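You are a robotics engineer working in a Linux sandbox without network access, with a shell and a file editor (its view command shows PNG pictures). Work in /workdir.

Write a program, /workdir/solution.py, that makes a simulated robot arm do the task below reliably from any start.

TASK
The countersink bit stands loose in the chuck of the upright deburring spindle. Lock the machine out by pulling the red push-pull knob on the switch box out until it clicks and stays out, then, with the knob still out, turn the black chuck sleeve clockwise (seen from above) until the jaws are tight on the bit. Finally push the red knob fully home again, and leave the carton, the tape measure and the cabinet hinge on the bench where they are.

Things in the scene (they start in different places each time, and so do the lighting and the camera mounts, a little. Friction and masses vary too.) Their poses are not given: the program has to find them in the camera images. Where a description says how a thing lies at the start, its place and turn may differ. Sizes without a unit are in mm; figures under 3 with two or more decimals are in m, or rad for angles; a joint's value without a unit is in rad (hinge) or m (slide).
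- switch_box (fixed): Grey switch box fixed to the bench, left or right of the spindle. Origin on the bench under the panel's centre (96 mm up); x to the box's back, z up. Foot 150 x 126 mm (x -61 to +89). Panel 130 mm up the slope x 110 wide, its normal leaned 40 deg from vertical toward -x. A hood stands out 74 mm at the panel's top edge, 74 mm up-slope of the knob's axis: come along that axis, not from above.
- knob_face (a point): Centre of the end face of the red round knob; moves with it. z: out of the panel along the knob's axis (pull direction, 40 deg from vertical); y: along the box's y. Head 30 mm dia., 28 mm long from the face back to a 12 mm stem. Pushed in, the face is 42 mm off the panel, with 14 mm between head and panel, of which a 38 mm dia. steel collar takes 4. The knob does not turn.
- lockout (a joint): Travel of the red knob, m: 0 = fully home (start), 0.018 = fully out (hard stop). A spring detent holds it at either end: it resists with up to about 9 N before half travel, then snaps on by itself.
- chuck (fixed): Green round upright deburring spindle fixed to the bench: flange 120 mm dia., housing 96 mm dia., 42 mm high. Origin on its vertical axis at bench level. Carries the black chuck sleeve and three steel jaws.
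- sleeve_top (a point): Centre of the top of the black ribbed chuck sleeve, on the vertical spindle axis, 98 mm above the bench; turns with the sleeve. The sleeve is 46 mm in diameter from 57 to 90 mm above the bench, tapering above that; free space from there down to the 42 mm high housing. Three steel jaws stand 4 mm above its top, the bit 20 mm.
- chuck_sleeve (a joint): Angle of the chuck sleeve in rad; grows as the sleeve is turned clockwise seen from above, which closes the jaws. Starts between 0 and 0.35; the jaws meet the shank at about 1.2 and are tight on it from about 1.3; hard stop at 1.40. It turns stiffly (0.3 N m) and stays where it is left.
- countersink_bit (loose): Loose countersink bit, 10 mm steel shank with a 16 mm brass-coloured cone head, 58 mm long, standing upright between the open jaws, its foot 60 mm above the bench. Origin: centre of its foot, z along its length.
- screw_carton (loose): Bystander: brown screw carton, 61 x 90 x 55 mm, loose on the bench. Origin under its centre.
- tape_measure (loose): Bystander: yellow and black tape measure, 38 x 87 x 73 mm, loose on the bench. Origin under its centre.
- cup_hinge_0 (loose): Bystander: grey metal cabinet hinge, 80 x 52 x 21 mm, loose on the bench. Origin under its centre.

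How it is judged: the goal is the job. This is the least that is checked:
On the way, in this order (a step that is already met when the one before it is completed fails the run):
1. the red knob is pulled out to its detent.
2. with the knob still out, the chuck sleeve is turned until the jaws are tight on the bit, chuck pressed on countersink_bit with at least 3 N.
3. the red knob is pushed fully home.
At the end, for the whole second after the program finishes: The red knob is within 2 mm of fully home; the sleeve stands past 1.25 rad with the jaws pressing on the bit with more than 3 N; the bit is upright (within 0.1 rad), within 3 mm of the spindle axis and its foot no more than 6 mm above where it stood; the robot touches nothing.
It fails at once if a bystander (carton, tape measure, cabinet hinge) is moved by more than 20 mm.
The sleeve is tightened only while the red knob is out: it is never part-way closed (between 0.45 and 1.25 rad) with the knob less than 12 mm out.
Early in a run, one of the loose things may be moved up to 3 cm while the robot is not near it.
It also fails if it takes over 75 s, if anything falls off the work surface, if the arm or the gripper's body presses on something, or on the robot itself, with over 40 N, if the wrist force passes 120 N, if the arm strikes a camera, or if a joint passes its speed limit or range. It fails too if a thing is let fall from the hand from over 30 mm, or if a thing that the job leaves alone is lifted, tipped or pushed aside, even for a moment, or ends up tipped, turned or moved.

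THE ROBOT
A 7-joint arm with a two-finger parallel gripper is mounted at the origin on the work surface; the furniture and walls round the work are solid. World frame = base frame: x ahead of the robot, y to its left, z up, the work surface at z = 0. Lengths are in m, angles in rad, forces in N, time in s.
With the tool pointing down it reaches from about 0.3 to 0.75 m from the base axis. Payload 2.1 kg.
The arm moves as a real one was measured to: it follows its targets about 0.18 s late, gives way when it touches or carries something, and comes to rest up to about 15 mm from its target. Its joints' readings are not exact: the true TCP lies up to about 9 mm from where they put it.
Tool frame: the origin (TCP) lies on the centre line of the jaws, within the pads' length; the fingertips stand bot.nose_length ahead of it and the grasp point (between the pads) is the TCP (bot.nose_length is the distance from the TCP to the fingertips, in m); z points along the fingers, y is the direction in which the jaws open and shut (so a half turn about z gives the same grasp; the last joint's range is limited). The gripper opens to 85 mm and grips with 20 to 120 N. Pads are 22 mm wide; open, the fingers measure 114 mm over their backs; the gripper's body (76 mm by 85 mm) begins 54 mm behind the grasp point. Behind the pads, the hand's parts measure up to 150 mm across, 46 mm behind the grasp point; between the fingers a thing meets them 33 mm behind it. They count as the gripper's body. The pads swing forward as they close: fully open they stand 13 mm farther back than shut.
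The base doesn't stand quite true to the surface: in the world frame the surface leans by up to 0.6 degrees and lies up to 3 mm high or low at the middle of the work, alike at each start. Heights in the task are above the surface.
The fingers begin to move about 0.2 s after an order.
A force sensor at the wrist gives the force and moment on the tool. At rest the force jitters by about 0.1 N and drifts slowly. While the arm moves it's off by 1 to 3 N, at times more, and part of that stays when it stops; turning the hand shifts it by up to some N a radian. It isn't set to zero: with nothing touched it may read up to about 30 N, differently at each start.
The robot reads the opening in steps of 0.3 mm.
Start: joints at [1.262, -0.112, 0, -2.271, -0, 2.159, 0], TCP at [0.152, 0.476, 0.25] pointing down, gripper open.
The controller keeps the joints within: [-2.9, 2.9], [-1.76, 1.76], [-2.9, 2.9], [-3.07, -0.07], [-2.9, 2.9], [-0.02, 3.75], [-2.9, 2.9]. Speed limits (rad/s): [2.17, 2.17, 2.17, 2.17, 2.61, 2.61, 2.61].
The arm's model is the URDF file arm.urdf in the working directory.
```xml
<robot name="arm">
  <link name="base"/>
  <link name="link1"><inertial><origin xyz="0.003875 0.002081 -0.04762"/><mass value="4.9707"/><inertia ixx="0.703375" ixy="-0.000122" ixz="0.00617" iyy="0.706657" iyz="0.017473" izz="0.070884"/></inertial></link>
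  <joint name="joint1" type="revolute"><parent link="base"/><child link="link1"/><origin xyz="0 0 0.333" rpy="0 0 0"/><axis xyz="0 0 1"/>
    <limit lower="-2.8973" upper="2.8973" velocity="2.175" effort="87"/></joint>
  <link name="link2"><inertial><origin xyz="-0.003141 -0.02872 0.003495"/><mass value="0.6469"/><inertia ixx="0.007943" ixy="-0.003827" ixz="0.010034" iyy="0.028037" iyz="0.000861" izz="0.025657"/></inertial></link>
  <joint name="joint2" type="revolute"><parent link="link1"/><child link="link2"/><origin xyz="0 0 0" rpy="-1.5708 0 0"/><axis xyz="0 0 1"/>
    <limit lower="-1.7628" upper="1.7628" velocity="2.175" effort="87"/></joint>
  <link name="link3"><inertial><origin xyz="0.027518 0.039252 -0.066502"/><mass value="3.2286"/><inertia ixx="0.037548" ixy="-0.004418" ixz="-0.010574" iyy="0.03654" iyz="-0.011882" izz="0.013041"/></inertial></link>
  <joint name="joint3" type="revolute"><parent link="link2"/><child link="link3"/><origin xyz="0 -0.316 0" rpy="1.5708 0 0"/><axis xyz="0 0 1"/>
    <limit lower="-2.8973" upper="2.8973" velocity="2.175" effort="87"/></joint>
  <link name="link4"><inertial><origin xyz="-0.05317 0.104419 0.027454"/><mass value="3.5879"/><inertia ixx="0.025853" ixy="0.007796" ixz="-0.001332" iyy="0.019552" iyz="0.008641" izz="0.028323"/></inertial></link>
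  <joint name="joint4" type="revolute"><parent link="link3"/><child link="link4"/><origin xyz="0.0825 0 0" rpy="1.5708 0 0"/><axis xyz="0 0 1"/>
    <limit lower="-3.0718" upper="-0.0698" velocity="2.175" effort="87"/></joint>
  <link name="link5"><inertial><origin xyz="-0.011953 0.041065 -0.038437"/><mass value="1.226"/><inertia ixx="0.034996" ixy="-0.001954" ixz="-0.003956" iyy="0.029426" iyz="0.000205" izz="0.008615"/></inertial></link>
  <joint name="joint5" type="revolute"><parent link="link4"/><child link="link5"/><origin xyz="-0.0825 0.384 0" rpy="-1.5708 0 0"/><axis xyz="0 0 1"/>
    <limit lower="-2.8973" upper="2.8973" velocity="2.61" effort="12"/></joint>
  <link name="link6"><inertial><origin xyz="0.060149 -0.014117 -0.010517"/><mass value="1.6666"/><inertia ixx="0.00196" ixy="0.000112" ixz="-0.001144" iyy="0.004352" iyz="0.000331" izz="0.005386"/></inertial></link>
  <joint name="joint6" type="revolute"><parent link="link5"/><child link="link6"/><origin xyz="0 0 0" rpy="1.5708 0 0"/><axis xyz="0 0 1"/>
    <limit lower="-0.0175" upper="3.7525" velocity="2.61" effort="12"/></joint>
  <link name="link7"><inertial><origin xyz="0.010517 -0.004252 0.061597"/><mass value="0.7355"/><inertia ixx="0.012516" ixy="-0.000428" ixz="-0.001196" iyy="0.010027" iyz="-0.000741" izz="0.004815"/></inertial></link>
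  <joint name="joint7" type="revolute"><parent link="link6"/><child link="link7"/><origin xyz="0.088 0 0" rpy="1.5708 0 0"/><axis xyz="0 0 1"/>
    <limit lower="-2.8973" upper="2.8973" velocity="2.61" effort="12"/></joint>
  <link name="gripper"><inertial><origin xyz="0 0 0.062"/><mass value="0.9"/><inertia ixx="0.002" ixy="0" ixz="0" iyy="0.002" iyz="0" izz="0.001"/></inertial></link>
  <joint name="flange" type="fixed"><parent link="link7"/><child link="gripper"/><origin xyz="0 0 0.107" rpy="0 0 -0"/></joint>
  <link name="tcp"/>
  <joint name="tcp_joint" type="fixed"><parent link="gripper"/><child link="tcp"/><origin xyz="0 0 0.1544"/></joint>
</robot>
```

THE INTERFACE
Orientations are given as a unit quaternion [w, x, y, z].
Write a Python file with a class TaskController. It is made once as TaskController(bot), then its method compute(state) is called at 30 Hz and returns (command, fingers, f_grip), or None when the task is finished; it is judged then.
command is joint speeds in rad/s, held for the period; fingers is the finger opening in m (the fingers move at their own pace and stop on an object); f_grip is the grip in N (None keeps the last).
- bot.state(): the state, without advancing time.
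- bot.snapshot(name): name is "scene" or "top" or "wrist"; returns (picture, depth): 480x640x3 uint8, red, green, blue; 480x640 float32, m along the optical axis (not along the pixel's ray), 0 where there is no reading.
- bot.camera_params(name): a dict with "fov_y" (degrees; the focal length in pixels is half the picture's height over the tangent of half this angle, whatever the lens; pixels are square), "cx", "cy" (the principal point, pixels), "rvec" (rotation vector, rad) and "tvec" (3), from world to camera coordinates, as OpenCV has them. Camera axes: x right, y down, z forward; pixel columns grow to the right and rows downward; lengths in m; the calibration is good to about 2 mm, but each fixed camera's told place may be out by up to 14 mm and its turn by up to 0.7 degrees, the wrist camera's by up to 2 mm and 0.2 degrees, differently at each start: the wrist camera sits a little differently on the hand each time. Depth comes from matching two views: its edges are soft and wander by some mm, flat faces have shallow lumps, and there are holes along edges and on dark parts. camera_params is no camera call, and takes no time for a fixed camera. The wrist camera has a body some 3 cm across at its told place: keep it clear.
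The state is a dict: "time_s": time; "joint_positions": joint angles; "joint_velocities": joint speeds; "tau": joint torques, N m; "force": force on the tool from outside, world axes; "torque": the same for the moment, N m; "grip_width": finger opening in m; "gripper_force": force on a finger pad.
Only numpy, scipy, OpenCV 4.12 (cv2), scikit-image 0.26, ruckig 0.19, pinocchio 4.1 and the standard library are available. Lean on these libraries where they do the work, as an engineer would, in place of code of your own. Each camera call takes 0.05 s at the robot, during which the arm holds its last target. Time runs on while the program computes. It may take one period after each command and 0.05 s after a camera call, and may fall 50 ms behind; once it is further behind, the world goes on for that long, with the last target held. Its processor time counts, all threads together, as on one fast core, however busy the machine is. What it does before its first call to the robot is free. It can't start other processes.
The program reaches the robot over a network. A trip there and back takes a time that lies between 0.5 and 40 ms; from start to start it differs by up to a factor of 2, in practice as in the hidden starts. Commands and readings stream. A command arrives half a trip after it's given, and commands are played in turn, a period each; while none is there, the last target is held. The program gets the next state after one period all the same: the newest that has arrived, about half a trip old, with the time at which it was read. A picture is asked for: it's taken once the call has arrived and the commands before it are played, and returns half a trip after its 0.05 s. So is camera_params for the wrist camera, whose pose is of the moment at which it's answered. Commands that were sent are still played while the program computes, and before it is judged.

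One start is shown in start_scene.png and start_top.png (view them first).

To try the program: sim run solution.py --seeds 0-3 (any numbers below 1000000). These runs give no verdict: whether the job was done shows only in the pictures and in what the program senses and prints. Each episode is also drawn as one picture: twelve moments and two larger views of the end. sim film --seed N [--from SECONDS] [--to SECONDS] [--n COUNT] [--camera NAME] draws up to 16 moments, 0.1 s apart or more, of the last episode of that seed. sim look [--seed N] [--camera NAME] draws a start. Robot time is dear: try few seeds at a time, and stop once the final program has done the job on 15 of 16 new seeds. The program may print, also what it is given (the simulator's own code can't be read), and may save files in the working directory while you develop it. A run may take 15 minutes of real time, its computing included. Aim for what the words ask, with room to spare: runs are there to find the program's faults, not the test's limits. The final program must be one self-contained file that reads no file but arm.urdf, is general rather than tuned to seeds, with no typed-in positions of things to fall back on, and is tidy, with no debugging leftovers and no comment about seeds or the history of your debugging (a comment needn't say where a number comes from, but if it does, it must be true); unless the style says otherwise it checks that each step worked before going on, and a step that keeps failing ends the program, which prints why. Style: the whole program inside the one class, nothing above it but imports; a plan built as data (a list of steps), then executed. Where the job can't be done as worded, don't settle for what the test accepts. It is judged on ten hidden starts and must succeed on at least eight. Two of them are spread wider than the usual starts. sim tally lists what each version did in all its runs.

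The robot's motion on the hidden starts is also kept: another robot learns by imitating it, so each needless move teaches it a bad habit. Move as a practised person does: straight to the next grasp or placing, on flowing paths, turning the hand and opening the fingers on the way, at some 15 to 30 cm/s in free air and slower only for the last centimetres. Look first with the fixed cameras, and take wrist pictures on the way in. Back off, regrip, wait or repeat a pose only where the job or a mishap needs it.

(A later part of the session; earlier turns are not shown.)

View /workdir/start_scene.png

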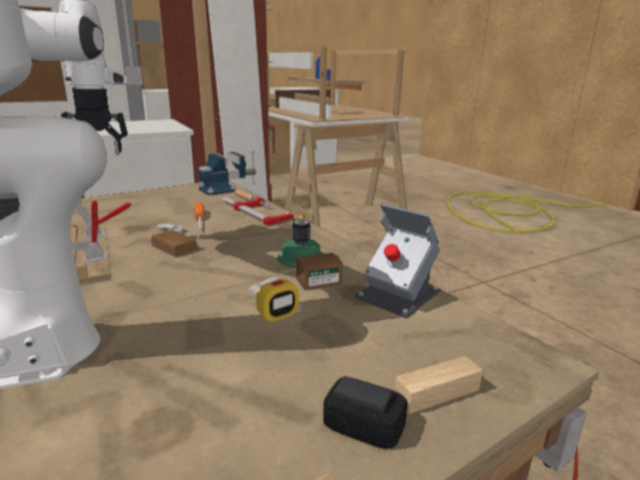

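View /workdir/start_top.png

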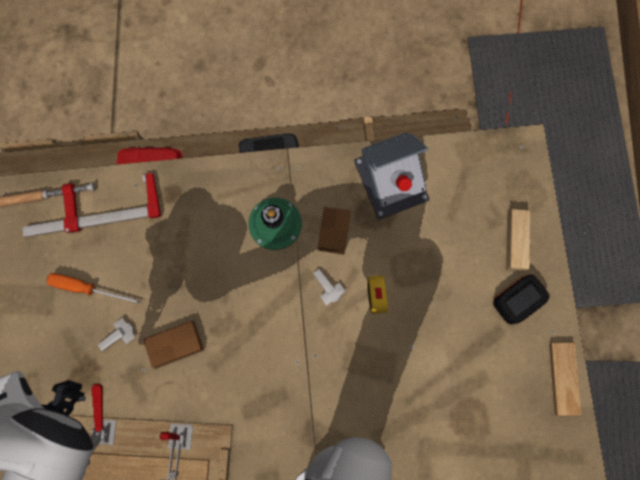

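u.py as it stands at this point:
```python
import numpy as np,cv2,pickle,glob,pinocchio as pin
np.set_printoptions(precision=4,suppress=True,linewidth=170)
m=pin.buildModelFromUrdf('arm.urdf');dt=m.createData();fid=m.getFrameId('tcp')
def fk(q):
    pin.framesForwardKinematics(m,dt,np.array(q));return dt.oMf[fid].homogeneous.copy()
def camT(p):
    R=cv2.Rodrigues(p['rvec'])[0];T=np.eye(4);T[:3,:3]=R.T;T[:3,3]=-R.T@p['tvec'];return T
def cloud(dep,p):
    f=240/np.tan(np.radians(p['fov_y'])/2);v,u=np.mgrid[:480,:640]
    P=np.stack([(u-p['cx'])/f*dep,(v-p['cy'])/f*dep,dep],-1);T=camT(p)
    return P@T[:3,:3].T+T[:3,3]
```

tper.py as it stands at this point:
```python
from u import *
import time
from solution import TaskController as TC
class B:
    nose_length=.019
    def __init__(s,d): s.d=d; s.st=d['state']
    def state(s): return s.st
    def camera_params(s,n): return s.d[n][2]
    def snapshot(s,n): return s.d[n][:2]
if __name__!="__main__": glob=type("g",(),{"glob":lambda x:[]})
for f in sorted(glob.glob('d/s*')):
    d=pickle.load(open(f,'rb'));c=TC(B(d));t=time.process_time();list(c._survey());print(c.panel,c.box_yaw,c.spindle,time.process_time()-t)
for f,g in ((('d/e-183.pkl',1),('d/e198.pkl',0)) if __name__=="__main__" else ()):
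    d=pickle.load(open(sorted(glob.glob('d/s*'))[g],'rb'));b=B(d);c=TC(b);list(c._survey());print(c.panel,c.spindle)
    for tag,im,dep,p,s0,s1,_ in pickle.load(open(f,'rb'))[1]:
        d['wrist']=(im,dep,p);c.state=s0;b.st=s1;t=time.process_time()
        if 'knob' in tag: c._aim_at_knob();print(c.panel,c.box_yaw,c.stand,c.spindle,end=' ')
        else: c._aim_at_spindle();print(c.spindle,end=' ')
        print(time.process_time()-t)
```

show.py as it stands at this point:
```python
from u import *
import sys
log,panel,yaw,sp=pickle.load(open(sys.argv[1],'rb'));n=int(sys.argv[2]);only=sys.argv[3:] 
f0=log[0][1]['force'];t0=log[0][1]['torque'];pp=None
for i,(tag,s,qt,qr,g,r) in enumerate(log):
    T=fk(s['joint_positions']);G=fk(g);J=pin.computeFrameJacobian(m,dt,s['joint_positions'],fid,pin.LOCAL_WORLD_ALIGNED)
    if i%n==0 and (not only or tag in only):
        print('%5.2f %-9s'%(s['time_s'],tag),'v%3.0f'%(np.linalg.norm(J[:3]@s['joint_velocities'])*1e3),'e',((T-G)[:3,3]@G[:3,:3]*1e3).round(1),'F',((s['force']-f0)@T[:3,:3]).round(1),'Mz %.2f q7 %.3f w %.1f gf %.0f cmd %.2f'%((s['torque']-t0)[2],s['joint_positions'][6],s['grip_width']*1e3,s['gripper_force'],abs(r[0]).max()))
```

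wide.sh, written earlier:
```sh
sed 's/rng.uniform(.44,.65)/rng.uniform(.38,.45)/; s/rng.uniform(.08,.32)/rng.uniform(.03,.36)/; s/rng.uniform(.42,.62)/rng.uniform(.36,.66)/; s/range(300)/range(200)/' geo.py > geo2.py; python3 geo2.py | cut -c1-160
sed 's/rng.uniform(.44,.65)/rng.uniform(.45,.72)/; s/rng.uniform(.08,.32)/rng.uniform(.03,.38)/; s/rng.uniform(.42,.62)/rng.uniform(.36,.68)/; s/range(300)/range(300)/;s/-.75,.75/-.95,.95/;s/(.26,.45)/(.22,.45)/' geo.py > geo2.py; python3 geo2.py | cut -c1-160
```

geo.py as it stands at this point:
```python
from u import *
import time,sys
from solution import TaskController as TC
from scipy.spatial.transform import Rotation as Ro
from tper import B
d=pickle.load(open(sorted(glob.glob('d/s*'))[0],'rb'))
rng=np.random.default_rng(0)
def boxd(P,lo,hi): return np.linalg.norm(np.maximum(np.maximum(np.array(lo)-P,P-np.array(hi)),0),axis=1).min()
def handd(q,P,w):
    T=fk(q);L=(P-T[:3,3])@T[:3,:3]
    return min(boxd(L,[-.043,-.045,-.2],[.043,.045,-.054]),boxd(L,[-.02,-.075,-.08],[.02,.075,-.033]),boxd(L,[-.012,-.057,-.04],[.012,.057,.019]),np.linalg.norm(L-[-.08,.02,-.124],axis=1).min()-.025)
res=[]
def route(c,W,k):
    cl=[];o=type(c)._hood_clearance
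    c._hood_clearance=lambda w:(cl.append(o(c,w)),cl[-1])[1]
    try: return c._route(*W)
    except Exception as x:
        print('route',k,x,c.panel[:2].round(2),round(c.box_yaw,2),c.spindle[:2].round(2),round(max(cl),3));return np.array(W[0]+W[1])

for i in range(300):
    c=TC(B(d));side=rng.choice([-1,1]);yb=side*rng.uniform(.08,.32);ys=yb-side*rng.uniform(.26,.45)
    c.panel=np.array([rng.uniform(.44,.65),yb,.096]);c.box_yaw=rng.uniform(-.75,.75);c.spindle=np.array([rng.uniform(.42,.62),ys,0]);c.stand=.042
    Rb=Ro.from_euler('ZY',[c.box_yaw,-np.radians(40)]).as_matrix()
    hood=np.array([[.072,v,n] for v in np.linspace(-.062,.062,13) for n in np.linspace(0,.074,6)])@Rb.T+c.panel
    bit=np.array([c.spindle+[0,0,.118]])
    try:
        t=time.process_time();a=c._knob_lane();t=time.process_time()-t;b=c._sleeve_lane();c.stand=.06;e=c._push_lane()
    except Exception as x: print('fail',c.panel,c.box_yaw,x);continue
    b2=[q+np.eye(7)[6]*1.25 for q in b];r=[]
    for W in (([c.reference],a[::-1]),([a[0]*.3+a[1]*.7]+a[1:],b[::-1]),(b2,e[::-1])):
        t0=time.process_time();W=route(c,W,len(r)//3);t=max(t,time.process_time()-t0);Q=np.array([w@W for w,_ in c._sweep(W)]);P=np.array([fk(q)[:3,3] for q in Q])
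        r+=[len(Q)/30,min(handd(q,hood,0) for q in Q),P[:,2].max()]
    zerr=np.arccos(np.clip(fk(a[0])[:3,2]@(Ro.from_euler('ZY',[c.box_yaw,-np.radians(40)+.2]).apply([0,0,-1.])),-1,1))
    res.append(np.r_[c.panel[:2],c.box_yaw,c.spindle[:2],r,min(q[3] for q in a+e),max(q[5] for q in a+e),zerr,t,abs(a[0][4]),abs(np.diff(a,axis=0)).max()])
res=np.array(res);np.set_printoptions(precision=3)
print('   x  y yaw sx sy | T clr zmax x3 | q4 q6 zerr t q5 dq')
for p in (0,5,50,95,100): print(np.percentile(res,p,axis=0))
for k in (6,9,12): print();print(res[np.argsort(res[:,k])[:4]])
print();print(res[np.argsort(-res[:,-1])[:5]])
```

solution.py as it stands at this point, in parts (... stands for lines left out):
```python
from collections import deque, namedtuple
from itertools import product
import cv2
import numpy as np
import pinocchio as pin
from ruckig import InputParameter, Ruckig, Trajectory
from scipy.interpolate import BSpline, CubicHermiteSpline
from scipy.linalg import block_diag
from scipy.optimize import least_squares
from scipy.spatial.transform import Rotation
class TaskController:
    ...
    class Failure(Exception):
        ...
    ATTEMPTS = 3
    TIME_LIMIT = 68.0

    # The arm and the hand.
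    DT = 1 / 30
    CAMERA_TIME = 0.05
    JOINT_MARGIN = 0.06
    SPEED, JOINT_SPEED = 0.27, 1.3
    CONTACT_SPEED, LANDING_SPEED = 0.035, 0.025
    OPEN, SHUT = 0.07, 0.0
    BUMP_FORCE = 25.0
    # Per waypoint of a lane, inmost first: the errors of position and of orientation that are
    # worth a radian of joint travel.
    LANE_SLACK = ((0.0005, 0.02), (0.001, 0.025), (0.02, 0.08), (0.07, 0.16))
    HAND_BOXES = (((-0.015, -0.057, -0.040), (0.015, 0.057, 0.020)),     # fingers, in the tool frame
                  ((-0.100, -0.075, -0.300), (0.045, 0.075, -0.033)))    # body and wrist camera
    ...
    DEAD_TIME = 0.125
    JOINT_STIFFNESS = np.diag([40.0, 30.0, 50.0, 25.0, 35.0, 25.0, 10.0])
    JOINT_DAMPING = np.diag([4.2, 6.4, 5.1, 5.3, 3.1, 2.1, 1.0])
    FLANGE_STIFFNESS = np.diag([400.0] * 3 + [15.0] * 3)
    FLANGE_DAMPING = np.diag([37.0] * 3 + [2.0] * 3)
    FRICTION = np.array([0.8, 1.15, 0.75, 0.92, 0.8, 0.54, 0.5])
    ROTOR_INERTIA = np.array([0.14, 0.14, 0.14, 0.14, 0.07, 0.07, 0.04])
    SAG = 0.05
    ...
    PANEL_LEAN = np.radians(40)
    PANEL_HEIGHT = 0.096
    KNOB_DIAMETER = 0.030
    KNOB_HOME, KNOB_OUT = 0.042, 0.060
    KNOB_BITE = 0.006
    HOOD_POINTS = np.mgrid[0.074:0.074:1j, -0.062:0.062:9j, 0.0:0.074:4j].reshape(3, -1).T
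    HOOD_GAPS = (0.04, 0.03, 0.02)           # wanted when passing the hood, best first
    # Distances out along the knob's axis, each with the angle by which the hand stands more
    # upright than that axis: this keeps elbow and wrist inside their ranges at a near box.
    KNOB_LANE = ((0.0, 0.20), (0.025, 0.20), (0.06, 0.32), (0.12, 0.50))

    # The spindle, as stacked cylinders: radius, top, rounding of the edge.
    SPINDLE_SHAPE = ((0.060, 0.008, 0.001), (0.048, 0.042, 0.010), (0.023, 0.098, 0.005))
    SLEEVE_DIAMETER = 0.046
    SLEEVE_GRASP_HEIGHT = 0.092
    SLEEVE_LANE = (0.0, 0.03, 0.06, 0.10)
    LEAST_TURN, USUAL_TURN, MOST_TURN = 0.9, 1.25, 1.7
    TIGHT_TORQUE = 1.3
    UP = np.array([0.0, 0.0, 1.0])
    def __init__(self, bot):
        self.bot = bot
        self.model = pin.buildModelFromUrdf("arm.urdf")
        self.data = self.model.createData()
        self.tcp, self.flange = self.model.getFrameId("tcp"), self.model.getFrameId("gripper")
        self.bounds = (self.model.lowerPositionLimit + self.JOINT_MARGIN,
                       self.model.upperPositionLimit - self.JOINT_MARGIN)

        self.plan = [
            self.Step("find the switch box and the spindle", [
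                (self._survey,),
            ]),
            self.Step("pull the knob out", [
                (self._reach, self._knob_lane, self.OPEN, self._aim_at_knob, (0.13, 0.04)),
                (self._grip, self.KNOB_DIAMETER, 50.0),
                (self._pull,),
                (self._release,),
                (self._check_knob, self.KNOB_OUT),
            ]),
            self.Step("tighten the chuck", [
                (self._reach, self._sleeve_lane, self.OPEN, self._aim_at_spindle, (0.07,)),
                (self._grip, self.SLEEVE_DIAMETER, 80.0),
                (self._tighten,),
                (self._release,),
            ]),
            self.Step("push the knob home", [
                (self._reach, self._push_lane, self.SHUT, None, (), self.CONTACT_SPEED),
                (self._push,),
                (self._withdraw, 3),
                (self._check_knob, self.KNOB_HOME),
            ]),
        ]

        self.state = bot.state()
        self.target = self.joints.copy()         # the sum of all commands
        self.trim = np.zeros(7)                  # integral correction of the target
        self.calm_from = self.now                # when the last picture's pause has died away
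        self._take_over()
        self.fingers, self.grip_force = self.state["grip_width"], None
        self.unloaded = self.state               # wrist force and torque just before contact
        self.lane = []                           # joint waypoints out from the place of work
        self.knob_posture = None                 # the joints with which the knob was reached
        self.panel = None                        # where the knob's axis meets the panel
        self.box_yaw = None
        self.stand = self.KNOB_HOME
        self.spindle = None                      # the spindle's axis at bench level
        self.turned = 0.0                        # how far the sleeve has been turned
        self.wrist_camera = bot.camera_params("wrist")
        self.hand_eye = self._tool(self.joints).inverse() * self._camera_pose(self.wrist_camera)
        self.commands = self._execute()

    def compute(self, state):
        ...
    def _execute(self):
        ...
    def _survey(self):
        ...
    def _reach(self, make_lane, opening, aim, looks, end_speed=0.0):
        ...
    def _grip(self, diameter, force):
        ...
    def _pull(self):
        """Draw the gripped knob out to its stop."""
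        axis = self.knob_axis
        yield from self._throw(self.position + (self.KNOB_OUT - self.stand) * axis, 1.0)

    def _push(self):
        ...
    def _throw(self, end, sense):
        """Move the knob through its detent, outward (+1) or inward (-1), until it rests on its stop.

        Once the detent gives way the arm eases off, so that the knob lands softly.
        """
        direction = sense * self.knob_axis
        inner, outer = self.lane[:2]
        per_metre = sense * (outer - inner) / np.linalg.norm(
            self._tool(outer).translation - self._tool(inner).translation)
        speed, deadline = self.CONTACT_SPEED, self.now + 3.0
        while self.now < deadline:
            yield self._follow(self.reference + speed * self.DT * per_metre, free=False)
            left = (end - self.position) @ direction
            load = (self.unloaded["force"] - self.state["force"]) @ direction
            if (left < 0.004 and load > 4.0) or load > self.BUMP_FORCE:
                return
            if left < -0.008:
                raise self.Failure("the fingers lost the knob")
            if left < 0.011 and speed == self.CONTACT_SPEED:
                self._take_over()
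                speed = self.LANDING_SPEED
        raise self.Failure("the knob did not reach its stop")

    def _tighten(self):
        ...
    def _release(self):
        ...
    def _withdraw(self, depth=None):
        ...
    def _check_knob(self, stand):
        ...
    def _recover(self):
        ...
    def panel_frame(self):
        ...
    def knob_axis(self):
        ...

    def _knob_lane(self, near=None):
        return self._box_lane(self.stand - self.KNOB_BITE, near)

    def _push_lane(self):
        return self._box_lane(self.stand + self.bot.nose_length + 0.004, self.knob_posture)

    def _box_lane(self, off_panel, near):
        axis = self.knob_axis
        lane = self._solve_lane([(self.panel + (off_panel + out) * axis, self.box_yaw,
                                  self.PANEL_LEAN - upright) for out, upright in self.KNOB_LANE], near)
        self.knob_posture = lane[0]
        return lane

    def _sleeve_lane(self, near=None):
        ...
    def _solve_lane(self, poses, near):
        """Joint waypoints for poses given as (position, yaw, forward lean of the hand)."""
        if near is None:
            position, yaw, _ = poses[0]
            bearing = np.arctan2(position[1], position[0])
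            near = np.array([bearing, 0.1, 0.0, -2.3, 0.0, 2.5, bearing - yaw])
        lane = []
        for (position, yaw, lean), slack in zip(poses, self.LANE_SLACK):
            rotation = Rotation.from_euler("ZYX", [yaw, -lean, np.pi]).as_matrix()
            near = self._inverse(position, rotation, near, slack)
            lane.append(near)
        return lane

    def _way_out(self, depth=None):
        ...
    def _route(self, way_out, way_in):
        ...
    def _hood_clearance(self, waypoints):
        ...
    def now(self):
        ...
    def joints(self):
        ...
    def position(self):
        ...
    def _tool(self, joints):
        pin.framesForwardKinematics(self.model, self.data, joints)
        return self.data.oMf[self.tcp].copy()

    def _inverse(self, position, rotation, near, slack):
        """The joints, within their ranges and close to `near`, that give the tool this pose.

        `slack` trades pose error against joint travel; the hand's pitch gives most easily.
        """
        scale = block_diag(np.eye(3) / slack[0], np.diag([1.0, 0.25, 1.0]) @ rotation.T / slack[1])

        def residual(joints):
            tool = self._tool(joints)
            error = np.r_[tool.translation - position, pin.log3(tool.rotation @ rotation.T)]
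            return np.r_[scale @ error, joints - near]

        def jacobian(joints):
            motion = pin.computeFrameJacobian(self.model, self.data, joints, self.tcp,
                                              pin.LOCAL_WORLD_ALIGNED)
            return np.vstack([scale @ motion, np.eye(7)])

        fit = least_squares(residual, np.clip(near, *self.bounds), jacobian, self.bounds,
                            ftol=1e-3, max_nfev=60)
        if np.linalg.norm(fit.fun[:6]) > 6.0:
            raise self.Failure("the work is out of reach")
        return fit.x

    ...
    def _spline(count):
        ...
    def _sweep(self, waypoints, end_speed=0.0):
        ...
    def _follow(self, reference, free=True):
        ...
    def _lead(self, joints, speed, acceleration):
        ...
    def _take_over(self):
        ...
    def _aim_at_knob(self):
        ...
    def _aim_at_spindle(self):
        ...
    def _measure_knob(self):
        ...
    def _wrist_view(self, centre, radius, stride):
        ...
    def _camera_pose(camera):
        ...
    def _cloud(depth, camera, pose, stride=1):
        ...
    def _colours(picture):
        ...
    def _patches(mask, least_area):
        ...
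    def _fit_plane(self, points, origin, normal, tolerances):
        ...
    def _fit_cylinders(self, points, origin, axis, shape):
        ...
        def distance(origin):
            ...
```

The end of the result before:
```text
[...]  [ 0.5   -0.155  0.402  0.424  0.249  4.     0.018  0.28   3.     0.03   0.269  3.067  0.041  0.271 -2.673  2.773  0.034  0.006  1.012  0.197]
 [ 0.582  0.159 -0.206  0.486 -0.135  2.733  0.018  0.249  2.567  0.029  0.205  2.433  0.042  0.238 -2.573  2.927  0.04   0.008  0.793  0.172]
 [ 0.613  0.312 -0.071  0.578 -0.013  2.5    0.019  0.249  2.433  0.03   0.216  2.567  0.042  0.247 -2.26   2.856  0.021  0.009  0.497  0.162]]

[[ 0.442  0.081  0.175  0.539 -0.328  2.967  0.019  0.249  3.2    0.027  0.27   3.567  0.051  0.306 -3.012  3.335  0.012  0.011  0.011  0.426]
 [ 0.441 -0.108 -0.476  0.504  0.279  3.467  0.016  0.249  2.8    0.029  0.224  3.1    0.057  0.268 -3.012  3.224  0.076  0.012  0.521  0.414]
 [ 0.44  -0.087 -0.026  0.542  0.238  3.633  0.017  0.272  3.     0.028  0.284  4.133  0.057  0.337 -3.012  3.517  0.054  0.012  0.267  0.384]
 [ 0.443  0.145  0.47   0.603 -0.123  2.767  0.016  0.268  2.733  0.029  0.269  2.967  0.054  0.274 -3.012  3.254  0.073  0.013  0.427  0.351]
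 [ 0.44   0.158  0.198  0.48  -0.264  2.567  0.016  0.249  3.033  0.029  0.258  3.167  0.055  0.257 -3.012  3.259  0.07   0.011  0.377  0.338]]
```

```bash
cd /workdir; export OMP_NUM_THREADS=1; cp solution.py base.py
sed -i 's#block_diag(np.eye(3) / slack\[0\], #block_diag(np.diag([1.0, 1.0, 0.25]) / slack[0],\n                           #; s#LANE_SLACK = .*#LANE_SLACK = ((0.0003, 0.02), (0.0005, 0.025), (0.005, 0.08), (0.02, 0.16))#' solution.py
sh wide.sh | grep -v '^$' | grep -E -A5 'route|x  y'; python3 geo.py | head -6
```

```text
route 1 no way past the hood [0.41 0.05] -0.26 [ 0.66 -0.37] 0.019
route 0 no way past the hood [ 0.42 -0.12] 0.04 [0.47 0.21] 0.007
route 1 no way past the hood [ 0.42 -0.12] 0.04 [0.47 0.21] 0.0
route 1 no way past the hood [0.42 0.14] 0.17 [ 0.54 -0.18] 0.012
route 1 no way past the hood [0.4  0.16] 0.23 [ 0.44 -0.15] 0.019
route 0 no way past the hood [0.41 0.14] 0.59 [ 0.5 -0.3] 0.019
route 1 no way past the hood [0.41 0.15] 0.19 [ 0.47 -0.13] 0.012
route 0 no way past the hood [ 0.43 -0.09] 0.04 [0.5  0.21] 0.019
route 1 no way past the hood [ 0.43 -0.09] 0.04 [0.5  0.21] 0.011
route 1 no way past the hood [0.42 0.11] -0.0 [ 0.42 -0.19] 0.013
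   x  y yaw sx sy | T clr zmax x3 | q4 q6 zerr t q5 dq
[ 0.38  -0.358 -0.74   0.36  -0.387  2.     0.     0.249  2.133  0.     0.19   2.167  0.033  0.23  -3.012  2.302  0.004  0.006  0.007  0.158]
[ 0.382 -0.323 -0.651  0.381 -0.303  2.132  0.012  0.249  2.467  0.017  0.2    2.567  0.041  0.235 -3.012  2.414  0.012  0.007  0.092  0.172]
[ 0.415  0.074  0.097  0.514 -0.049  3.3    0.017  0.254  3.033  0.029  0.275  3.1    0.05   0.273 -2.982  2.969  0.051  0.01   0.86   0.232]
[ 0.447  0.324  0.653  0.641  0.275  4.835  0.019  0.315  3.903  0.03   0.325  3.7    0.057  0.328 -2.375  3.401  0.125  0.031  1.072  0.695]
[ 0.449  0.35   0.746  0.658  0.357  5.2    0.02   0.39   4.667  0.031  0.444  4.133  0.057  0.39  -2.204  3.692  0.289  0.04   1.121  0.968]
--
   x  y yaw sx sy | T clr zmax x3 | q4 q6 zerr t q5 dq
[ 0.45  -0.378 -0.938  0.36  -0.4    2.     0.015  0.249  1.8    0.027  0.195  1.933  0.033  0.231 -3.012  2.071  0.004  0.005  0.002  0.098]
[ 0.456 -0.347 -0.873  0.384 -0.273  2.365  0.017  0.249  2.067  0.028  0.202  2.1    0.043  0.234 -2.974  2.297  0.006  0.007  0.061  0.124]
[ 0.584  0.042  0.12   0.525 -0.029  3.233  0.019  0.249  2.6    0.03   0.217  2.667  0.056  0.245 -2.408  2.905  0.018  0.01   0.519  0.188]
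[ 0.709  0.346  0.827  0.663  0.304  4.968  0.02   0.292  3.167  0.03   0.282  3.235  0.057  0.286 -1.74   3.19   0.062  0.013  0.984  0.258]
[ 0.719  0.371  0.946  0.678  0.401  5.533  0.02   0.312  3.433  0.031  0.339  3.533  0.057  0.303 -1.165  3.301  0.084  0.027  1.094  0.365]
   x  y yaw sx sy | T clr zmax x3 | q4 q6 zerr t q5 dq
[ 0.44  -0.319 -0.74   0.42  -0.354  2.067  0.015  0.249  1.967  0.027  0.199  2.     0.04   0.233 -3.012  2.371  0.003  0.006  0.001  0.121]
[ 0.445 -0.298 -0.689  0.435 -0.259  2.3    0.016  0.249  2.2    0.028  0.203  2.267  0.043  0.235 -3.011  2.469  0.009  0.007  0.056  0.138]
[ 0.544  0.088  0.094  0.523 -0.018  3.     0.019  0.249  2.667  0.03   0.257  2.733  0.055  0.248 -2.581  2.985  0.028  0.01   0.678  0.201]
[ 0.641  0.297  0.653  0.61   0.279  4.637  0.02   0.291  3.135  0.03   0.283  3.233  0.057  0.285 -2.113  3.219  0.07   0.013  1.02   0.306]
[ 0.649  0.314  0.747  0.619  0.357  5.     0.02   0.32   3.367  0.031  0.332  3.5    0.057  0.304 -1.801  3.335  0.085  0.019  1.092  0.442]
```

```bash
cd /workdir; export OMP_NUM_THREADS=1; cat > one.py <<'E'
from u import *
from solution import TaskController as TC
from tper import B
d=pickle.load(open(sorted(glob.glob('d/s*'))[0],'rb'))
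for x,y,yaw in ((.42,-.12,.04),(.43,-.09,.04),(.42,.14,.17),(.457,-.109,-.358)):
    c=TC(B(d));c.panel=np.array([x,y,.096]);c.box_yaw=yaw;print()
    for q in c._knob_lane():
        T=fk(q);print(q.round(2),c.panel_frame.inv().apply(T[:3,3]-c.panel).round(3),c.panel_frame.inv().apply(-T[:3,2]).round(2))
E
python3 one.py
```

```text

[ 0.26 -0.23 -0.5  -2.94  0.61  3.13 -0.91] [0.    0.    0.036] [0.27 0.   0.96]
[ 0.18 -0.36 -0.44 -3.01  0.69  3.15 -1.01] [ 0.    -0.     0.061] [ 0.21 -0.    0.98]
[-0.29 -0.5  -0.05 -3.01  0.42  2.83 -0.76] [-0.001 -0.     0.095] [ 0.32 -0.01  0.95]
[-0.45 -0.73  0.03 -3.01  0.26  2.51 -0.66] [-0.007 -0.     0.146] [ 0.4  -0.01  0.91]

[ 0.33 -0.23 -0.52 -2.96  0.45  3.18 -0.69] [0.    0.    0.036] [0.27 0.   0.96]
[ 0.22 -0.34 -0.36 -3.01  0.71  3.18 -0.91] [-0.    -0.     0.061] [ 0.21 -0.    0.98]
[ 0.12 -0.45 -0.16 -3.01  1.39  3.17 -1.48] [-0.004 -0.     0.09 ] [0.12 0.01 0.99]
[ 0.29 -0.53 -0.31 -3.01  1.81  3.32 -1.89] [-0.033  0.     0.11 ] [0.11 0.05 0.99]

[-0.08 -0.19  0.34 -2.95 -0.47  3.2   0.57] [ 0.    -0.     0.036] [ 0.27 -0.    0.96]
[-0.01 -0.31  0.22 -3.01 -0.7   3.21  0.75] [-0.     0.     0.061] [0.21 0.   0.98]
[ 0.05 -0.42  0.03 -3.01 -1.36  3.2   1.29] [-0.004  0.     0.091] [ 0.13 -0.    0.99]
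[-0.12 -0.5   0.14 -3.01 -1.82  3.34  1.71] [-0.03  -0.     0.113] [ 0.12 -0.04  0.99]

[-0.62 -0.12  0.31 -2.87 -0.51  3.18  0.56] [ 0.    -0.     0.036] [ 0.27 -0.    0.96]
[-0.66 -0.23  0.35 -2.96 -0.51  3.24  0.58] [ 0.    -0.     0.061] [ 0.2  -0.    0.98]
[-0.33 -0.4   0.06 -3.01 -0.42  3.07  0.51] [-0.001  0.     0.094] [0.23 0.01 0.97]
[-0.13 -0.65 -0.07 -3.01 -0.26  2.69  0.38] [-0.009  0.     0.144] [0.34 0.01 0.94]
```

```bash
cd /workdir; export OMP_NUM_THREADS=1
python3 - <<'E'
s=open('solution.py').read()
def rep(a,b):
    global s
    assert a in s,a
    s=s.replace(a,b)
rep('''        lane = []
        for (position''','''        lane, last_lean = [], poses[0][2]
        for (position''')
rep('''            near = self._inverse(position, rotation, near, slack)
''','''            near = near + (lean - last_lean) * np.eye(7)[5]    # the wrist makes the change of lean
            near, last_lean = self._inverse(position, rotation, near, slack), lean
''')
rep("((0.0, 0.20), (0.025, 0.20), (0.06, 0.32), (0.12, 0.50))","((0.0, 0.20), (0.025, 0.25), (0.06, 0.37), (0.12, 0.52))")
rep("the hand's pitch gives most easily.","pitch and height give most easily.")
open('solution.py','w').write(s)
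E
python3 one.py; sh wide.sh | grep -v '^$' | grep -E -A5 'route|x  y'; python3 geo.py | head -6
```

```text

[ 0.26 -0.23 -0.5  -2.94  0.61  3.13 -0.91] [0.    0.    0.036] [0.27 0.   0.96]
[ 0.09 -0.36 -0.37 -3.01  0.55  3.11 -0.88] [-0.    -0.     0.061] [ 0.24 -0.    0.97]
[-0.26 -0.51 -0.1  -3.01  0.32  2.83 -0.69] [-0.001 -0.     0.095] [ 0.33 -0.01  0.94]
[-0.41 -0.73 -0.02 -3.    0.18  2.5  -0.6 ] [-0.006 -0.     0.148] [ 0.42 -0.01  0.91]

[ 0.33 -0.23 -0.52 -2.96  0.45  3.18 -0.69] [0.    0.    0.036] [0.27 0.   0.96]
[ 0.09 -0.34 -0.28 -3.01  0.5   3.12 -0.74] [-0.    -0.     0.061] [ 0.25 -0.    0.97]
[-0.22 -0.5  -0.04 -3.01  0.29  2.83 -0.56] [-0.    -0.     0.095] [ 0.34 -0.01  0.94]
[-0.34 -0.73  0.02 -3.    0.18  2.5  -0.49] [-0.006 -0.     0.148] [ 0.43 -0.01  0.9 ]

[-0.08 -0.19  0.34 -2.95 -0.47  3.2   0.57] [ 0.    -0.     0.036] [ 0.27 -0.    0.96]
[ 0.12 -0.31  0.14 -3.01 -0.51  3.15  0.6 ] [-0.     0.     0.061] [0.25 0.   0.97]
[ 0.39 -0.5  -0.07 -3.01 -0.32  2.85  0.45] [-0.     0.     0.095] [0.34 0.01 0.94]
[ 0.48 -0.73 -0.12 -3.   -0.23  2.5   0.38] [-0.006  0.     0.148] [0.44 0.   0.9 ]

[-0.62 -0.12  0.31 -2.87 -0.51  3.18  0.56] [ 0.    -0.     0.036] [ 0.27 -0.    0.96]
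[-0.5  -0.23  0.2  -2.94 -0.47  3.18  0.53] [-0.     0.     0.061] [0.24 0.   0.97]
[-0.25 -0.4   0.01 -2.98 -0.31  2.97  0.41] [-0.001  0.     0.095] [0.28 0.01 0.96]
[-0.13 -0.64 -0.07 -2.97 -0.19  2.61  0.32] [-0.007  0.     0.147] [0.39 0.01 0.92]
   x  y yaw sx sy | T clr zmax x3 | q4 q6 zerr t q5 dq
[ 0.38  -0.358 -0.74   0.36  -0.387  1.9    0.003  0.249  2.1    0.009  0.197  2.267  0.033  0.234 -3.012  2.302  0.004  0.006  0.007  0.134]
[ 0.382 -0.323 -0.651  0.381 -0.303  2.067  0.013  0.249  2.467  0.021  0.204  2.632  0.041  0.238 -3.012  2.414  0.012  0.007  0.092  0.151]
[ 0.415  0.074  0.097  0.514 -0.049  2.95   0.017  0.251  2.967  0.027  0.272  3.133  0.05   0.274 -2.94   2.969  0.051  0.01   0.86   0.246]
[ 0.447  0.324  0.653  0.641  0.275  4.702  0.019  0.293  3.435  0.028  0.298  3.702  0.057  0.337 -2.375  3.328  0.125  0.015  1.072  0.541]
[ 0.449  0.35   0.746  0.658  0.357  5.167  0.02   0.34   5.     0.028  0.441  4.733  0.057  0.388 -2.204  3.692  0.289  0.031  1.121  0.794]
--
   x  y yaw sx sy | T clr zmax x3 | q4 q6 zerr t q5 dq
[ 0.45  -0.378 -0.938  0.36  -0.4    2.     0.015  0.249  1.8    0.027  0.201  1.9    0.023  0.235 -3.012  2.071  0.004  0.005  0.002  0.095]
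[ 0.456 -0.347 -0.873  0.384 -0.273  2.365  0.017  0.249  2.067  0.027  0.205  2.133  0.043  0.237 -2.915  2.297  0.006  0.006  0.061  0.116]
[ 0.584  0.042  0.12   0.525 -0.029  3.233  0.019  0.249  2.6    0.028  0.218  2.7    0.056  0.247 -2.381  2.905  0.018  0.009  0.519  0.199]
[ 0.709  0.346  0.827  0.663  0.304  4.97   0.02   0.287  3.133  0.028  0.282  3.267  0.057  0.285 -1.73   3.19   0.062  0.012  0.984  0.293]
[ 0.719  0.371  0.946  0.678  0.401  5.533  0.02   0.31   3.433  0.028  0.312  3.533  0.057  0.305 -1.165  3.301  0.084  0.024  1.094  0.373]
   x  y yaw sx sy | T clr zmax x3 | q4 q6 zerr t q5 dq
[ 0.44  -0.319 -0.74   0.42  -0.354  2.067  0.015  0.249  1.967  0.027  0.203  2.033  0.042  0.236 -3.012  2.371  0.003  0.006  0.001  0.113]
[ 0.445 -0.298 -0.689  0.435 -0.259  2.3    0.016  0.249  2.232  0.027  0.205  2.3    0.044  0.238 -2.962  2.469  0.009  0.006  0.056  0.137]
[ 0.544  0.088  0.094  0.523 -0.018  3.     0.019  0.249  2.667  0.028  0.253  2.767  0.055  0.252 -2.55   2.985  0.028  0.009  0.678  0.212]
[ 0.641  0.297  0.653  0.61   0.279  4.605  0.02   0.283  3.167  0.028  0.281  3.267  0.057  0.285 -2.098  3.199  0.07   0.012  1.02   0.314]
[ 0.649  0.314  0.747  0.619  0.357  5.     0.02   0.293  3.367  0.028  0.297  3.5    0.057  0.297 -1.796  3.335  0.085  0.013  1.092  0.375]
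```

```bash
cd /workdir; sed -n '/def _inverse/,/return fit.x/p' solution.py; awk 'length>110' solution.py; cat solution.py devtail.py > dev.py; sim run dev.py --seeds 6-7
```

```text
    def _inverse(self, position, rotation, near, slack):
        """The joints, within their ranges and close to `near`, that give the tool this pose.

        `slack` trades pose error against joint travel; pitch and height give most easily.
        """
        scale = block_diag(np.diag([1.0, 1.0, 0.25]) / slack[0],
                           np.diag([1.0, 0.25, 1.0]) @ rotation.T / slack[1])

        def residual(joints):
            tool = self._tool(joints)
            error = np.r_[tool.translation - position, pin.log3(tool.rotation @ rotation.T)]
            return np.r_[scale @ error, joints - near]

        def jacobian(joints):
            motion = pin.computeFrameJacobian(self.model, self.data, joints, self.tcp,
                                              pin.LOCAL_WORLD_ALIGNED)
            return np.vstack([scale @ motion, np.eye(7)])

        fit = least_squares(residual, np.clip(near, *self.bounds), jacobian, self.bounds,
                            ftol=1e-3, max_nfev=60)
        if np.linalg.norm(fit.fun[:6]) > 6.0:
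            raise self.Failure("the work is out of reach")
        return fit.x
seed 6: ran (16.13 s)
  peaks (forces smoothed over 0.04 s; joint_speed as a share of its limit): {'wrist_N': 22.26, 'joint_speed': 0.58}
  printed:
     0.02- 0.12 _survey w=85.5 stand=42.0 turned=0.00 err [-0.  0.  0.]
          knob [0.5565 0.1844 0.0973] 0.307 0.0418 [8.4 0.6 1.3]
          knob [0.5552 0.1892 0.0948] 0.315 0.042 [-1.3  4.8 -2.5]
     0.12- 3.02 _reach w=70.0 stand=42.0 turned=0.00 err [-4.2 -1.6  7.6]
     3.02- 3.62 _grip w=28.4 stand=42.0 turned=0.00 err [-1.9 -1.6  1.8]
     3.62- 4.53 _pull w=28.1 stand=42.0 turned=0.00 err [-12.9  -5.7  16.3]
     4.53- 4.79 _release w=32.8 stand=42.0 turned=0.00 err [-12.8  -5.7  15.6]
     4.79- 4.91 _check_knob w=50.0 stand=59.9 turned=0.00 err [-12.8  -5.7  15.6]
          spindle [ 0.566  -0.2149  0.0073] [ -5.2 -11.7   8.5]
     4.91- 7.66 _reach w=70.0 stand=59.9 turned=0.00 err [1.  2.8 7.4]
     7.66- 8.16 _grip w=42.9 stand=59.9 turned=0.00 err [-0.3  1.2  2.3]
     8.16- 9.59 _tighten w=42.9 stand=59.9 turned=1.08 err [-1.1  3.6  2.1]
     9.59- 9.86 _release w=47.7 stand=59.9 turned=1.08 err [-1.4  3.8  1.2]
     9.86-12.59 _reach w=0.0 stand=59.9 turned=1.08 err [-4.2 -1.8  5.4]
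    12.59-13.56 _push w=-0.0 stand=59.9 turned=1.08 err [  9.    3.9 -19.5]
    13.56-14.69 _withdraw w=70.0 stand=59.9 turned=1.08 err [-1.4 -2.8 -2.9]
    14.69-14.81 _check_knob w=70.0 stand=41.9 turned=1.08 err [-1.6 -2.8 -3. ]
    Done: the chuck is tight and the knob is home.
seed 7: ran (19.12 s)
  peaks (forces smoothed over 0.04 s; joint_speed as a share of its limit): {'wrist_N': 18.23, 'joint_speed': 0.68}
  printed:
     0.02- 0.12 _survey w=85.5 stand=42.0 turned=0.00 err [0. 0. 0.]
          knob [ 0.4581 -0.1129  0.0981] -0.367 0.0419 [ 2.  -3.5  2.1]
          knob [ 0.4569 -0.1101  0.0957] -0.361 0.0418 [-1.2  2.8 -2.3]
     0.12- 3.77 _reach w=70.0 stand=41.8 turned=0.00 err [-3.5 -3.5  4.4]
     3.77- 4.34 _grip w=28.4 stand=41.8 turned=0.00 err [-1.9  0.7  0.2]
     4.34- 5.17 _pull w=28.1 stand=41.8 turned=0.00 err [-12.9   4.9  14.7]
     5.17- 5.44 _release w=32.8 stand=41.8 turned=0.00 err [-12.8   4.8  14.5]
     5.44- 5.55 _check_knob w=49.0 stand=59.9 turned=0.00 err [-12.7   5.2  14.5]
          spindle [0.5818 0.1742 0.0051] [ 5.  -4.3  5.3]
     5.55- 8.43 _reach w=70.0 stand=59.9 turned=0.00 err [ 0.4  0.3 11. ]
     8.43- 8.96 _grip w=42.9 stand=59.9 turned=0.00 err [-0.5  2.1  3.5]
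     8.96-10.79 _tighten w=42.9 stand=59.9 turned=1.26 err [-0.6  1.5  3.3]
    10.79-11.06 _release w=47.7 stand=59.9 turned=1.26 err [-0.9  1.4  2.7]
    11.06-14.72 _reach w=0.0 stand=59.9 turned=1.26 err [-1.1 -0.2  4.8]
    14.72-15.89 _push w=0.0 stand=59.9 turned=1.26 err [ 12.5  -7.8 -16.9]
    15.89-17.69 _withdraw w=70.0 stand=59.9 turned=1.26 err [ 0.2 -1.6 -1.3]
    17.69-17.80 _check_knob w=70.0 stand=41.8 turned=1.26 err [ 0.3 -1.2 -1.4]
    Done: the chuck is tight and the knob is home.
seed 6 drawn, picture: /workdir/pics/film_19_6.png
seed 7 drawn, picture: /workdir/pics/film_19_7.png
2 run
```

```bash
cd /workdir; export OMP_NUM_THREADS=1
python3 - <<'E'
s=open('solution.py').read()
def rep(a,b):
    global s
    assert a in s,a
    s=s.replace(a,b)
rep('''(0.12, 0.52))
''','''(0.12, 0.52))
    PUSH_LANE = ((0.0, 0.33), (0.02, 0.37), (0.045, 0.45), (0.08, 0.54))
''')
rep("self._box_lane(self.stand - self.KNOB_BITE, near)","self._box_lane(self.KNOB_LANE, self.stand - self.KNOB_BITE, near)")
rep("self._box_lane(self.stand + self.bot.nose_length + 0.004, self.knob_posture)","self._box_lane(self.PUSH_LANE, self.stand + self.bot.nose_length + 0.006, self.knob_posture)")
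rep("def _box_lane(self, off_panel, near)","def _box_lane(self, shape, off_panel, near)")
rep("in self.KNOB_LANE], near)","in shape], near)")
rep("left < 0.004 and","left < 0.006 and")
open('solution.py','w').write(s)
g=open('geo.py').read()
g=g.replace("abs(np.diff(a,axis=0)).max()","abs(np.diff(e,axis=0)).max()")
open('geo.py','w').write(g)
E
sh wide.sh | grep -v '^$' | grep -E -A5 'route|x  y'; python3 geo.py | head -6;cat solution.py devtail.py > dev.py; sim run dev.py --seeds 7;  python3 show.py d/r46_-11.pkl 3 _push
```

```text
   x  y yaw sx sy | T clr zmax x3 | q4 q6 zerr t q5 dq
[ 0.38  -0.358 -0.74   0.36  -0.387  1.9    0.003  0.249  2.1    0.009  0.197  2.067  0.034  0.212 -3.012  2.302  0.004  0.006  0.007  0.089]
[ 0.382 -0.323 -0.651  0.381 -0.303  2.067  0.013  0.249  2.467  0.021  0.204  2.395  0.042  0.215 -3.012  2.414  0.012  0.007  0.092  0.099]
[ 0.415  0.074  0.097  0.514 -0.049  2.95   0.017  0.251  2.967  0.027  0.272  2.9    0.048  0.27  -2.916  2.969  0.051  0.01   0.86   0.163]
[ 0.447  0.324  0.653  0.641  0.275  4.702  0.019  0.293  3.435  0.028  0.298  3.333  0.051  0.288 -2.375  3.314  0.125  0.016  1.072  0.21 ]
[ 0.449  0.35   0.746  0.658  0.357  5.167  0.02   0.34   5.     0.028  0.441  3.6    0.051  0.337 -2.204  3.536  0.289  0.03   1.121  0.423]
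--
   x  y yaw sx sy | T clr zmax x3 | q4 q6 zerr t q5 dq
[ 0.45  -0.378 -0.938  0.36  -0.4    2.     0.015  0.249  1.8    0.027  0.201  1.733  0.027  0.213 -3.012  2.071  0.004  0.005  0.002  0.057]
[ 0.456 -0.347 -0.873  0.384 -0.273  2.365  0.017  0.249  2.067  0.027  0.205  2.033  0.043  0.214 -2.903  2.297  0.006  0.006  0.061  0.075]
[ 0.584  0.042  0.12   0.525 -0.029  3.233  0.019  0.249  2.6    0.028  0.218  2.533  0.05   0.224 -2.321  2.905  0.018  0.009  0.519  0.131]
[ 0.709  0.346  0.827  0.663  0.304  4.97   0.02   0.287  3.133  0.028  0.282  3.1    0.051  0.278 -1.707  3.19   0.062  0.012  0.984  0.175]
[ 0.719  0.371  0.946  0.678  0.401  5.533  0.02   0.31   3.433  0.028  0.312  3.367  0.051  0.291 -1.165  3.301  0.084  0.025  1.094  0.208]
   x  y yaw sx sy | T clr zmax x3 | q4 q6 zerr t q5 dq
[ 0.44  -0.319 -0.74   0.42  -0.354  2.067  0.015  0.249  1.967  0.027  0.203  1.933  0.04   0.213 -3.012  2.371  0.003  0.006  0.001  0.074]
[ 0.445 -0.298 -0.689  0.435 -0.259  2.3    0.016  0.249  2.232  0.027  0.205  2.165  0.043  0.215 -2.944  2.469  0.009  0.007  0.056  0.091]
[ 0.544  0.088  0.094  0.523 -0.018  3.     0.019  0.249  2.667  0.028  0.253  2.633  0.05   0.248 -2.5    2.985  0.028  0.009  0.678  0.143]
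[ 0.641  0.297  0.653  0.61   0.279  4.605  0.02   0.283  3.167  0.028  0.281  3.1    0.051  0.278 -2.069  3.199  0.07   0.012  1.02   0.182]
[ 0.649  0.314  0.747  0.619  0.357  5.     0.02   0.293  3.367  0.028  0.297  3.333  0.051  0.288 -1.78   3.335  0.085  0.013  1.092  0.209]
seed 7: ran (17.46 s)
  peaks (forces smoothed over 0.04 s; joint_speed as a share of its limit): {'wrist_N': 18.23, 'joint_speed': 0.68}
  printed:
     0.02- 0.12 _survey w=85.5 stand=42.0 turned=0.00 err [0. 0. 0.]
          knob [ 0.4581 -0.1129  0.0981] -0.367 0.0419 [ 2.  -3.5  2.1]
          knob [ 0.4569 -0.1101  0.0957] -0.361 0.0418 [-1.2  2.8 -2.3]
     0.12- 3.77 _reach w=70.0 stand=41.8 turned=0.00 err [-3.5 -3.5  4.4]
     3.77- 4.34 _grip w=28.4 stand=41.8 turned=0.00 err [-1.9  0.7  0.2]
     4.34- 5.17 _pull w=28.1 stand=41.8 turned=0.00 err [-12.9   4.9  14.7]
     5.17- 5.44 _release w=32.8 stand=41.8 turned=0.00 err [-12.8   4.8  14.5]
     5.44- 5.55 _check_knob w=49.0 stand=59.9 turned=0.00 err [-12.7   5.2  14.5]
          spindle [0.5818 0.1742 0.0051] [ 5.  -4.3  5.3]
     5.55- 8.43 _reach w=70.0 stand=59.9 turned=0.00 err [ 0.4  0.3 11. ]
     8.43- 8.96 _grip w=42.9 stand=59.9 turned=0.00 err [-0.5  2.1  3.5]
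     8.96-10.79 _tighten w=42.9 stand=59.9 turned=1.26 err [-0.6  1.5  3.3]
    10.79-11.06 _release w=47.7 stand=59.9 turned=1.26 err [-0.9  1.4  2.7]
    11.06-13.53 _reach w=0.0 stand=59.9 turned=1.26 err [-2.2  2.   4. ]
    13.53-14.89 _push w=0.0 stand=59.9 turned=1.26 err [ 16.1   1.5 -18.2]
    14.89-16.02 _withdraw w=70.0 stand=59.9 turned=1.26 err [ 0.2 -0.1 -0.6]
    16.02-16.13 _check_knob w=70.0 stand=41.8 turned=1.26 err [-0.1 -0.  -0.8]
    Done: the chuck is tight and the knob is home.
seed 7 drawn, picture: /workdir/pics/film_20_7.png
1 run
13.59 _push     v 41 e [ 0.1 -1.1 -1.7] F [-0.4  3.8  0.9] Mz -0.32 q7 0.286 w 0.0 gf 0 cmd 0.28
13.69 _push     v 26 e [ 1.8 -1.1  0.8] F [-0.6  4.  -0.3] Mz -0.34 q7 0.292 w 0.0 gf 0 cmd 0.26
13.79 _push     v 26 e [ 3.3 -1.3  2.9] F [ 0.2  3.4 -1.2] Mz -0.33 q7 0.298 w 0.0 gf 0 cmd 0.25
13.89 _push     v 17 e [ 4.1 -1.6  5.2] F [-3.2  4.3 -6.4] Mz -0.40 q7 0.304 w 0.0 gf 3 cmd 0.25
13.99 _push     v 14 e [ 4.3 -1.6  6.6] F [-2.9  4.2 -6. ] Mz -0.43 q7 0.310 w 0.0 gf 3 cmd 0.25
14.09 _push     v 21 e [ 4.6 -1.8  8.3] F [-2.1  4.6 -6. ] Mz -0.48 q7 0.317 w 0.0 gf 3 cmd 0.25
14.19 _push     v 30 e [ 5.2 -1.9 10.8] F [-0.7  5.5 -4.6] Mz -0.53 q7 0.322 w 0.0 gf 1 cmd 0.25
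14.29 _push     v 45 e [ 5.7 -2.5 14.4] F [-0.3  4.  -1.7] Mz -0.37 q7 0.328 w 0.0 gf 0 cmd 0.11
14.39 _push     v 52 e [ 4.9 -4.7 18.9] F [-0.5  2.6 -0.6] Mz -0.33 q7 0.334 w 0.0 gf 0 cmd 0.06
14.49 _push     v 29 e [ 3.  -5.7 22.5] F [-1.3  3.9 -0.4] Mz -0.33 q7 0.337 w 0.0 gf 0 cmd 0.11
14.59 _push     v  8 e [ 2.7 -5.7 23.3] F [-0.5  3.4 -0.6] Mz -0.35 q7 0.339 w 0.0 gf 0 cmd 0.15
14.69 _push     v 20 e [ 3.9 -5.9 22.8] F [-0.6  3.5 -1. ] Mz -0.34 q7 0.340 w 0.0 gf 0 cmd 0.17
14.79 _push     v 17 e [ 5.5 -6.4 22.2] F [-0.8  3.4 -1.4] Mz -0.34 q7 0.343 w 0.0 gf 0 cmd 0.17
```

```bash
cd /workdir; python3 - <<'E'
s=open('solution.py').read()
a='''                self._take_over()
                speed = self.LANDING_SPEED
'''
assert a in s
s=s.replace(a,'''                speed = self.LANDING_SPEED
                if sense > 0:    # a gripped knob flings the hand along, so shed the built-up pull too
                    self._take_over()
''')
s=s.replace('''        axis = self.knob_axis
        yield from self._throw(self.position + (self.KNOB_OUT - self.stand) * axis, 1.0)''','''        yield from self._throw(self.position + (self.KNOB_OUT - self.stand) * self.knob_axis, 1.0)''')
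s=s.replace("    SPEED, JOINT_SPEED = 0.27, 1.3\n","    SPEED, JOINT_SPEED = 0.27, 1.3\n")
open('solution.py','w').write(s)
E
awk 'length>110' solution.py; sim run solution.py --seeds 100-103
```

```text
seed 100: ran (17.82 s)
  peaks (forces smoothed over 0.04 s; joint_speed as a share of its limit): {'wrist_N': 33.48, 'joint_speed': 0.46}
  printed:
    Done: the chuck is tight and the knob is home.
seed 101: ran (17.68 s, 0.05 s of it while the program computed)
  peaks (forces smoothed over 0.04 s; joint_speed as a share of its limit): {'wrist_N': 19.36, 'joint_speed': 0.46}
  printed:
    Done: the chuck is tight and the knob is home.
seed 102: ran (15.67 s)
  peaks (forces smoothed over 0.04 s; joint_speed as a share of its limit): {'wrist_N': 32.32, 'joint_speed': 0.52}
  printed:
    Done: the chuck is tight and the knob is home.
seed 103: ran (17.54 s)
  peaks (forces smoothed over 0.04 s; joint_speed as a share of its limit): {'wrist_N': 26.94, 'joint_speed': 0.46}
  printed:
    Done: the chuck is tight and the knob is home.
seed 100 drawn, picture: /workdir/pics/film_24_100.png
seed 101 drawn, picture: /workdir/pics/film_24_101.png
seed 102 drawn, picture: /workdir/pics/film_24_102.png
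seed 103 drawn, picture: /workdir/pics/film_24_103.png
4 run
```

```bash
cd /workdir; sim run solution.py --seeds 104-115; sim tally
```

```text
seed 104: ran (16.27 s)
  peaks (forces smoothed over 0.04 s; joint_speed as a share of its limit): {'wrist_N': 27.16, 'joint_speed': 0.46}
  printed:
    Done: the chuck is tight and the knob is home.
seed 105: ran (16.67 s, 0.05 s of it while the program computed)
  peaks (forces smoothed over 0.04 s; joint_speed as a share of its limit): {'wrist_N': 25.95, 'joint_speed': 0.46}
  printed:
    Done: the chuck is tight and the knob is home.
seed 106: ran (18.73 s)
  peaks (forces smoothed over 0.04 s; joint_speed as a share of its limit): {'wrist_N': 24.74, 'joint_speed': 0.46}
  printed:
    Done: the chuck is tight and the knob is home.
seed 107: ran (22.76 s)
  peaks (forces smoothed over 0.04 s; joint_speed as a share of its limit): {'wrist_N': 31.25, 'joint_speed': 0.62}
  printed:
    Attempt 1 to push the knob home failed: the knob did not reach its stop.
    Done: the chuck is tight and the knob is home.
seed 108: ran (17.52 s)
  peaks (forces smoothed over 0.04 s; joint_speed as a share of its limit): {'wrist_N': 33.09, 'joint_speed': 0.46}
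  printed:
    Done: the chuck is tight and the knob is home.
seed 109: ran (32.16 s)
  peaks (forces smoothed over 0.04 s; joint_speed as a share of its limit): {'wrist_N': 24.2, 'joint_speed': 0.92}
  printed:
    Attempt 1 to push the knob home failed: the knob did not reach its stop.
    Attempt 2 to push the knob home failed: the knob did not reach its stop.
    Attempt 3 to push the knob home failed: the fingers lost the knob.
    Stopped: could not push the knob home.
seed 110: ran (20.83 s)
  peaks (forces smoothed over 0.04 s; joint_speed as a share of its limit): {'wrist_N': 35.08, 'joint_speed': 0.56}
  printed:
    Attempt 1 to push the knob home failed: the fingers lost the knob.
    Done: the chuck is tight and the knob is home.
seed 111: ran (16.52 s)
  peaks (forces smoothed over 0.04 s; joint_speed as a share of its limit): {'wrist_N': 20.32, 'joint_speed': 0.52}
  printed:
    Done: the chuck is tight and the knob is home.
seed 112: ran (17.17 s)
  peaks (forces smoothed over 0.04 s; joint_speed as a share of its limit): {'wrist_N': 22.49, 'joint_speed': 0.51}
  printed:
    Done: the chuck is tight and the knob is home.
seed 113: ran (22.02 s)
  peaks (forces smoothed over 0.04 s; joint_speed as a share of its limit): {'wrist_N': 38.4, 'joint_speed': 0.58}
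  printed:
    Attempt 1 to push the knob home failed: the knob did not reach its stop.
    Done: the chuck is tight and the knob is home.
seed 114: ran (17.23 s)
  peaks (forces smoothed over 0.04 s; joint_speed as a share of its limit): {'wrist_N': 25.89, 'joint_speed': 0.5}
  printed:
    Done: the chuck is tight and the knob is home.
seed 115: ran (18.48 s)
  peaks (forces smoothed over 0.04 s; joint_speed as a share of its limit): {'wrist_N': 30.9, 'joint_speed': 0.47}
  printed:
    Done: the chuck is tight and the knob is home.
seed 104 drawn, picture: /workdir/pics/film_36_104.png
seed 105 drawn, picture: /workdir/pics/film_36_105.png
seed 106 drawn, picture: /workdir/pics/film_36_106.png
seed 107 drawn, picture: /workdir/pics/film_36_107.png
seed 108 drawn, picture: /workdir/pics/film_36_108.png
seed 109 drawn, picture: /workdir/pics/film_36_109.png
seed 110 drawn, picture: /workdir/pics/film_36_110.png
seed 111 drawn, picture: /workdir/pics/film_36_111.png
seed 112 drawn, picture: /workdir/pics/film_36_112.png
seed 113 drawn, picture: /workdir/pics/film_36_113.png
seed 114 drawn, picture: /workdir/pics/film_36_114.png
seed 115 drawn, picture: /workdir/pics/film_36_115.png
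12 run
version 1, dump.py: 8 runs, on seeds 1-8; peak wrist force 0 N, highest fall 0 mm, largest shift of a thing to be left alone 0 mm
version 2, exp1.py: 2 runs, on seeds 1-2; peak wrist force 8 N, highest fall 0 mm, largest shift of a thing to be left alone 0 mm
version 3, dev.py: 1 runs, on seeds 2; peak wrist force 48 N, highest fall 0 mm, largest shift of a thing to be left alone 0 mm
version 4, dev.py: 3 runs, on seeds 1-2,7; peak wrist force 47 N, highest fall 0 mm, largest shift of a thing to be left alone 0 mm
version 5, dev.py: 2 runs, on seeds 7-8; peak wrist force 34 N, highest fall 0 mm, largest shift of a thing to be left alone 0 mm
version 6, fault.py: 1 runs, on seeds 5; peak wrist force 31 N, highest fall 0 mm, largest shift of a thing to be left alone 0 mm
version 7, dev.py: 2 runs, on seeds 6-7; peak wrist force 22 N, highest fall 0 mm, largest shift of a thing to be left alone 0 mm
version 8, dev.py: 1 runs, on seeds 7; peak wrist force 18 N, highest fall 0 mm, largest shift of a thing to be left alone 0 mm
version 9, solution.py as it stands: 16 runs, on seeds 100-115; peak wrist force 38 N, highest fall 0 mm, largest shift of a thing to be left alone 0 mm
```

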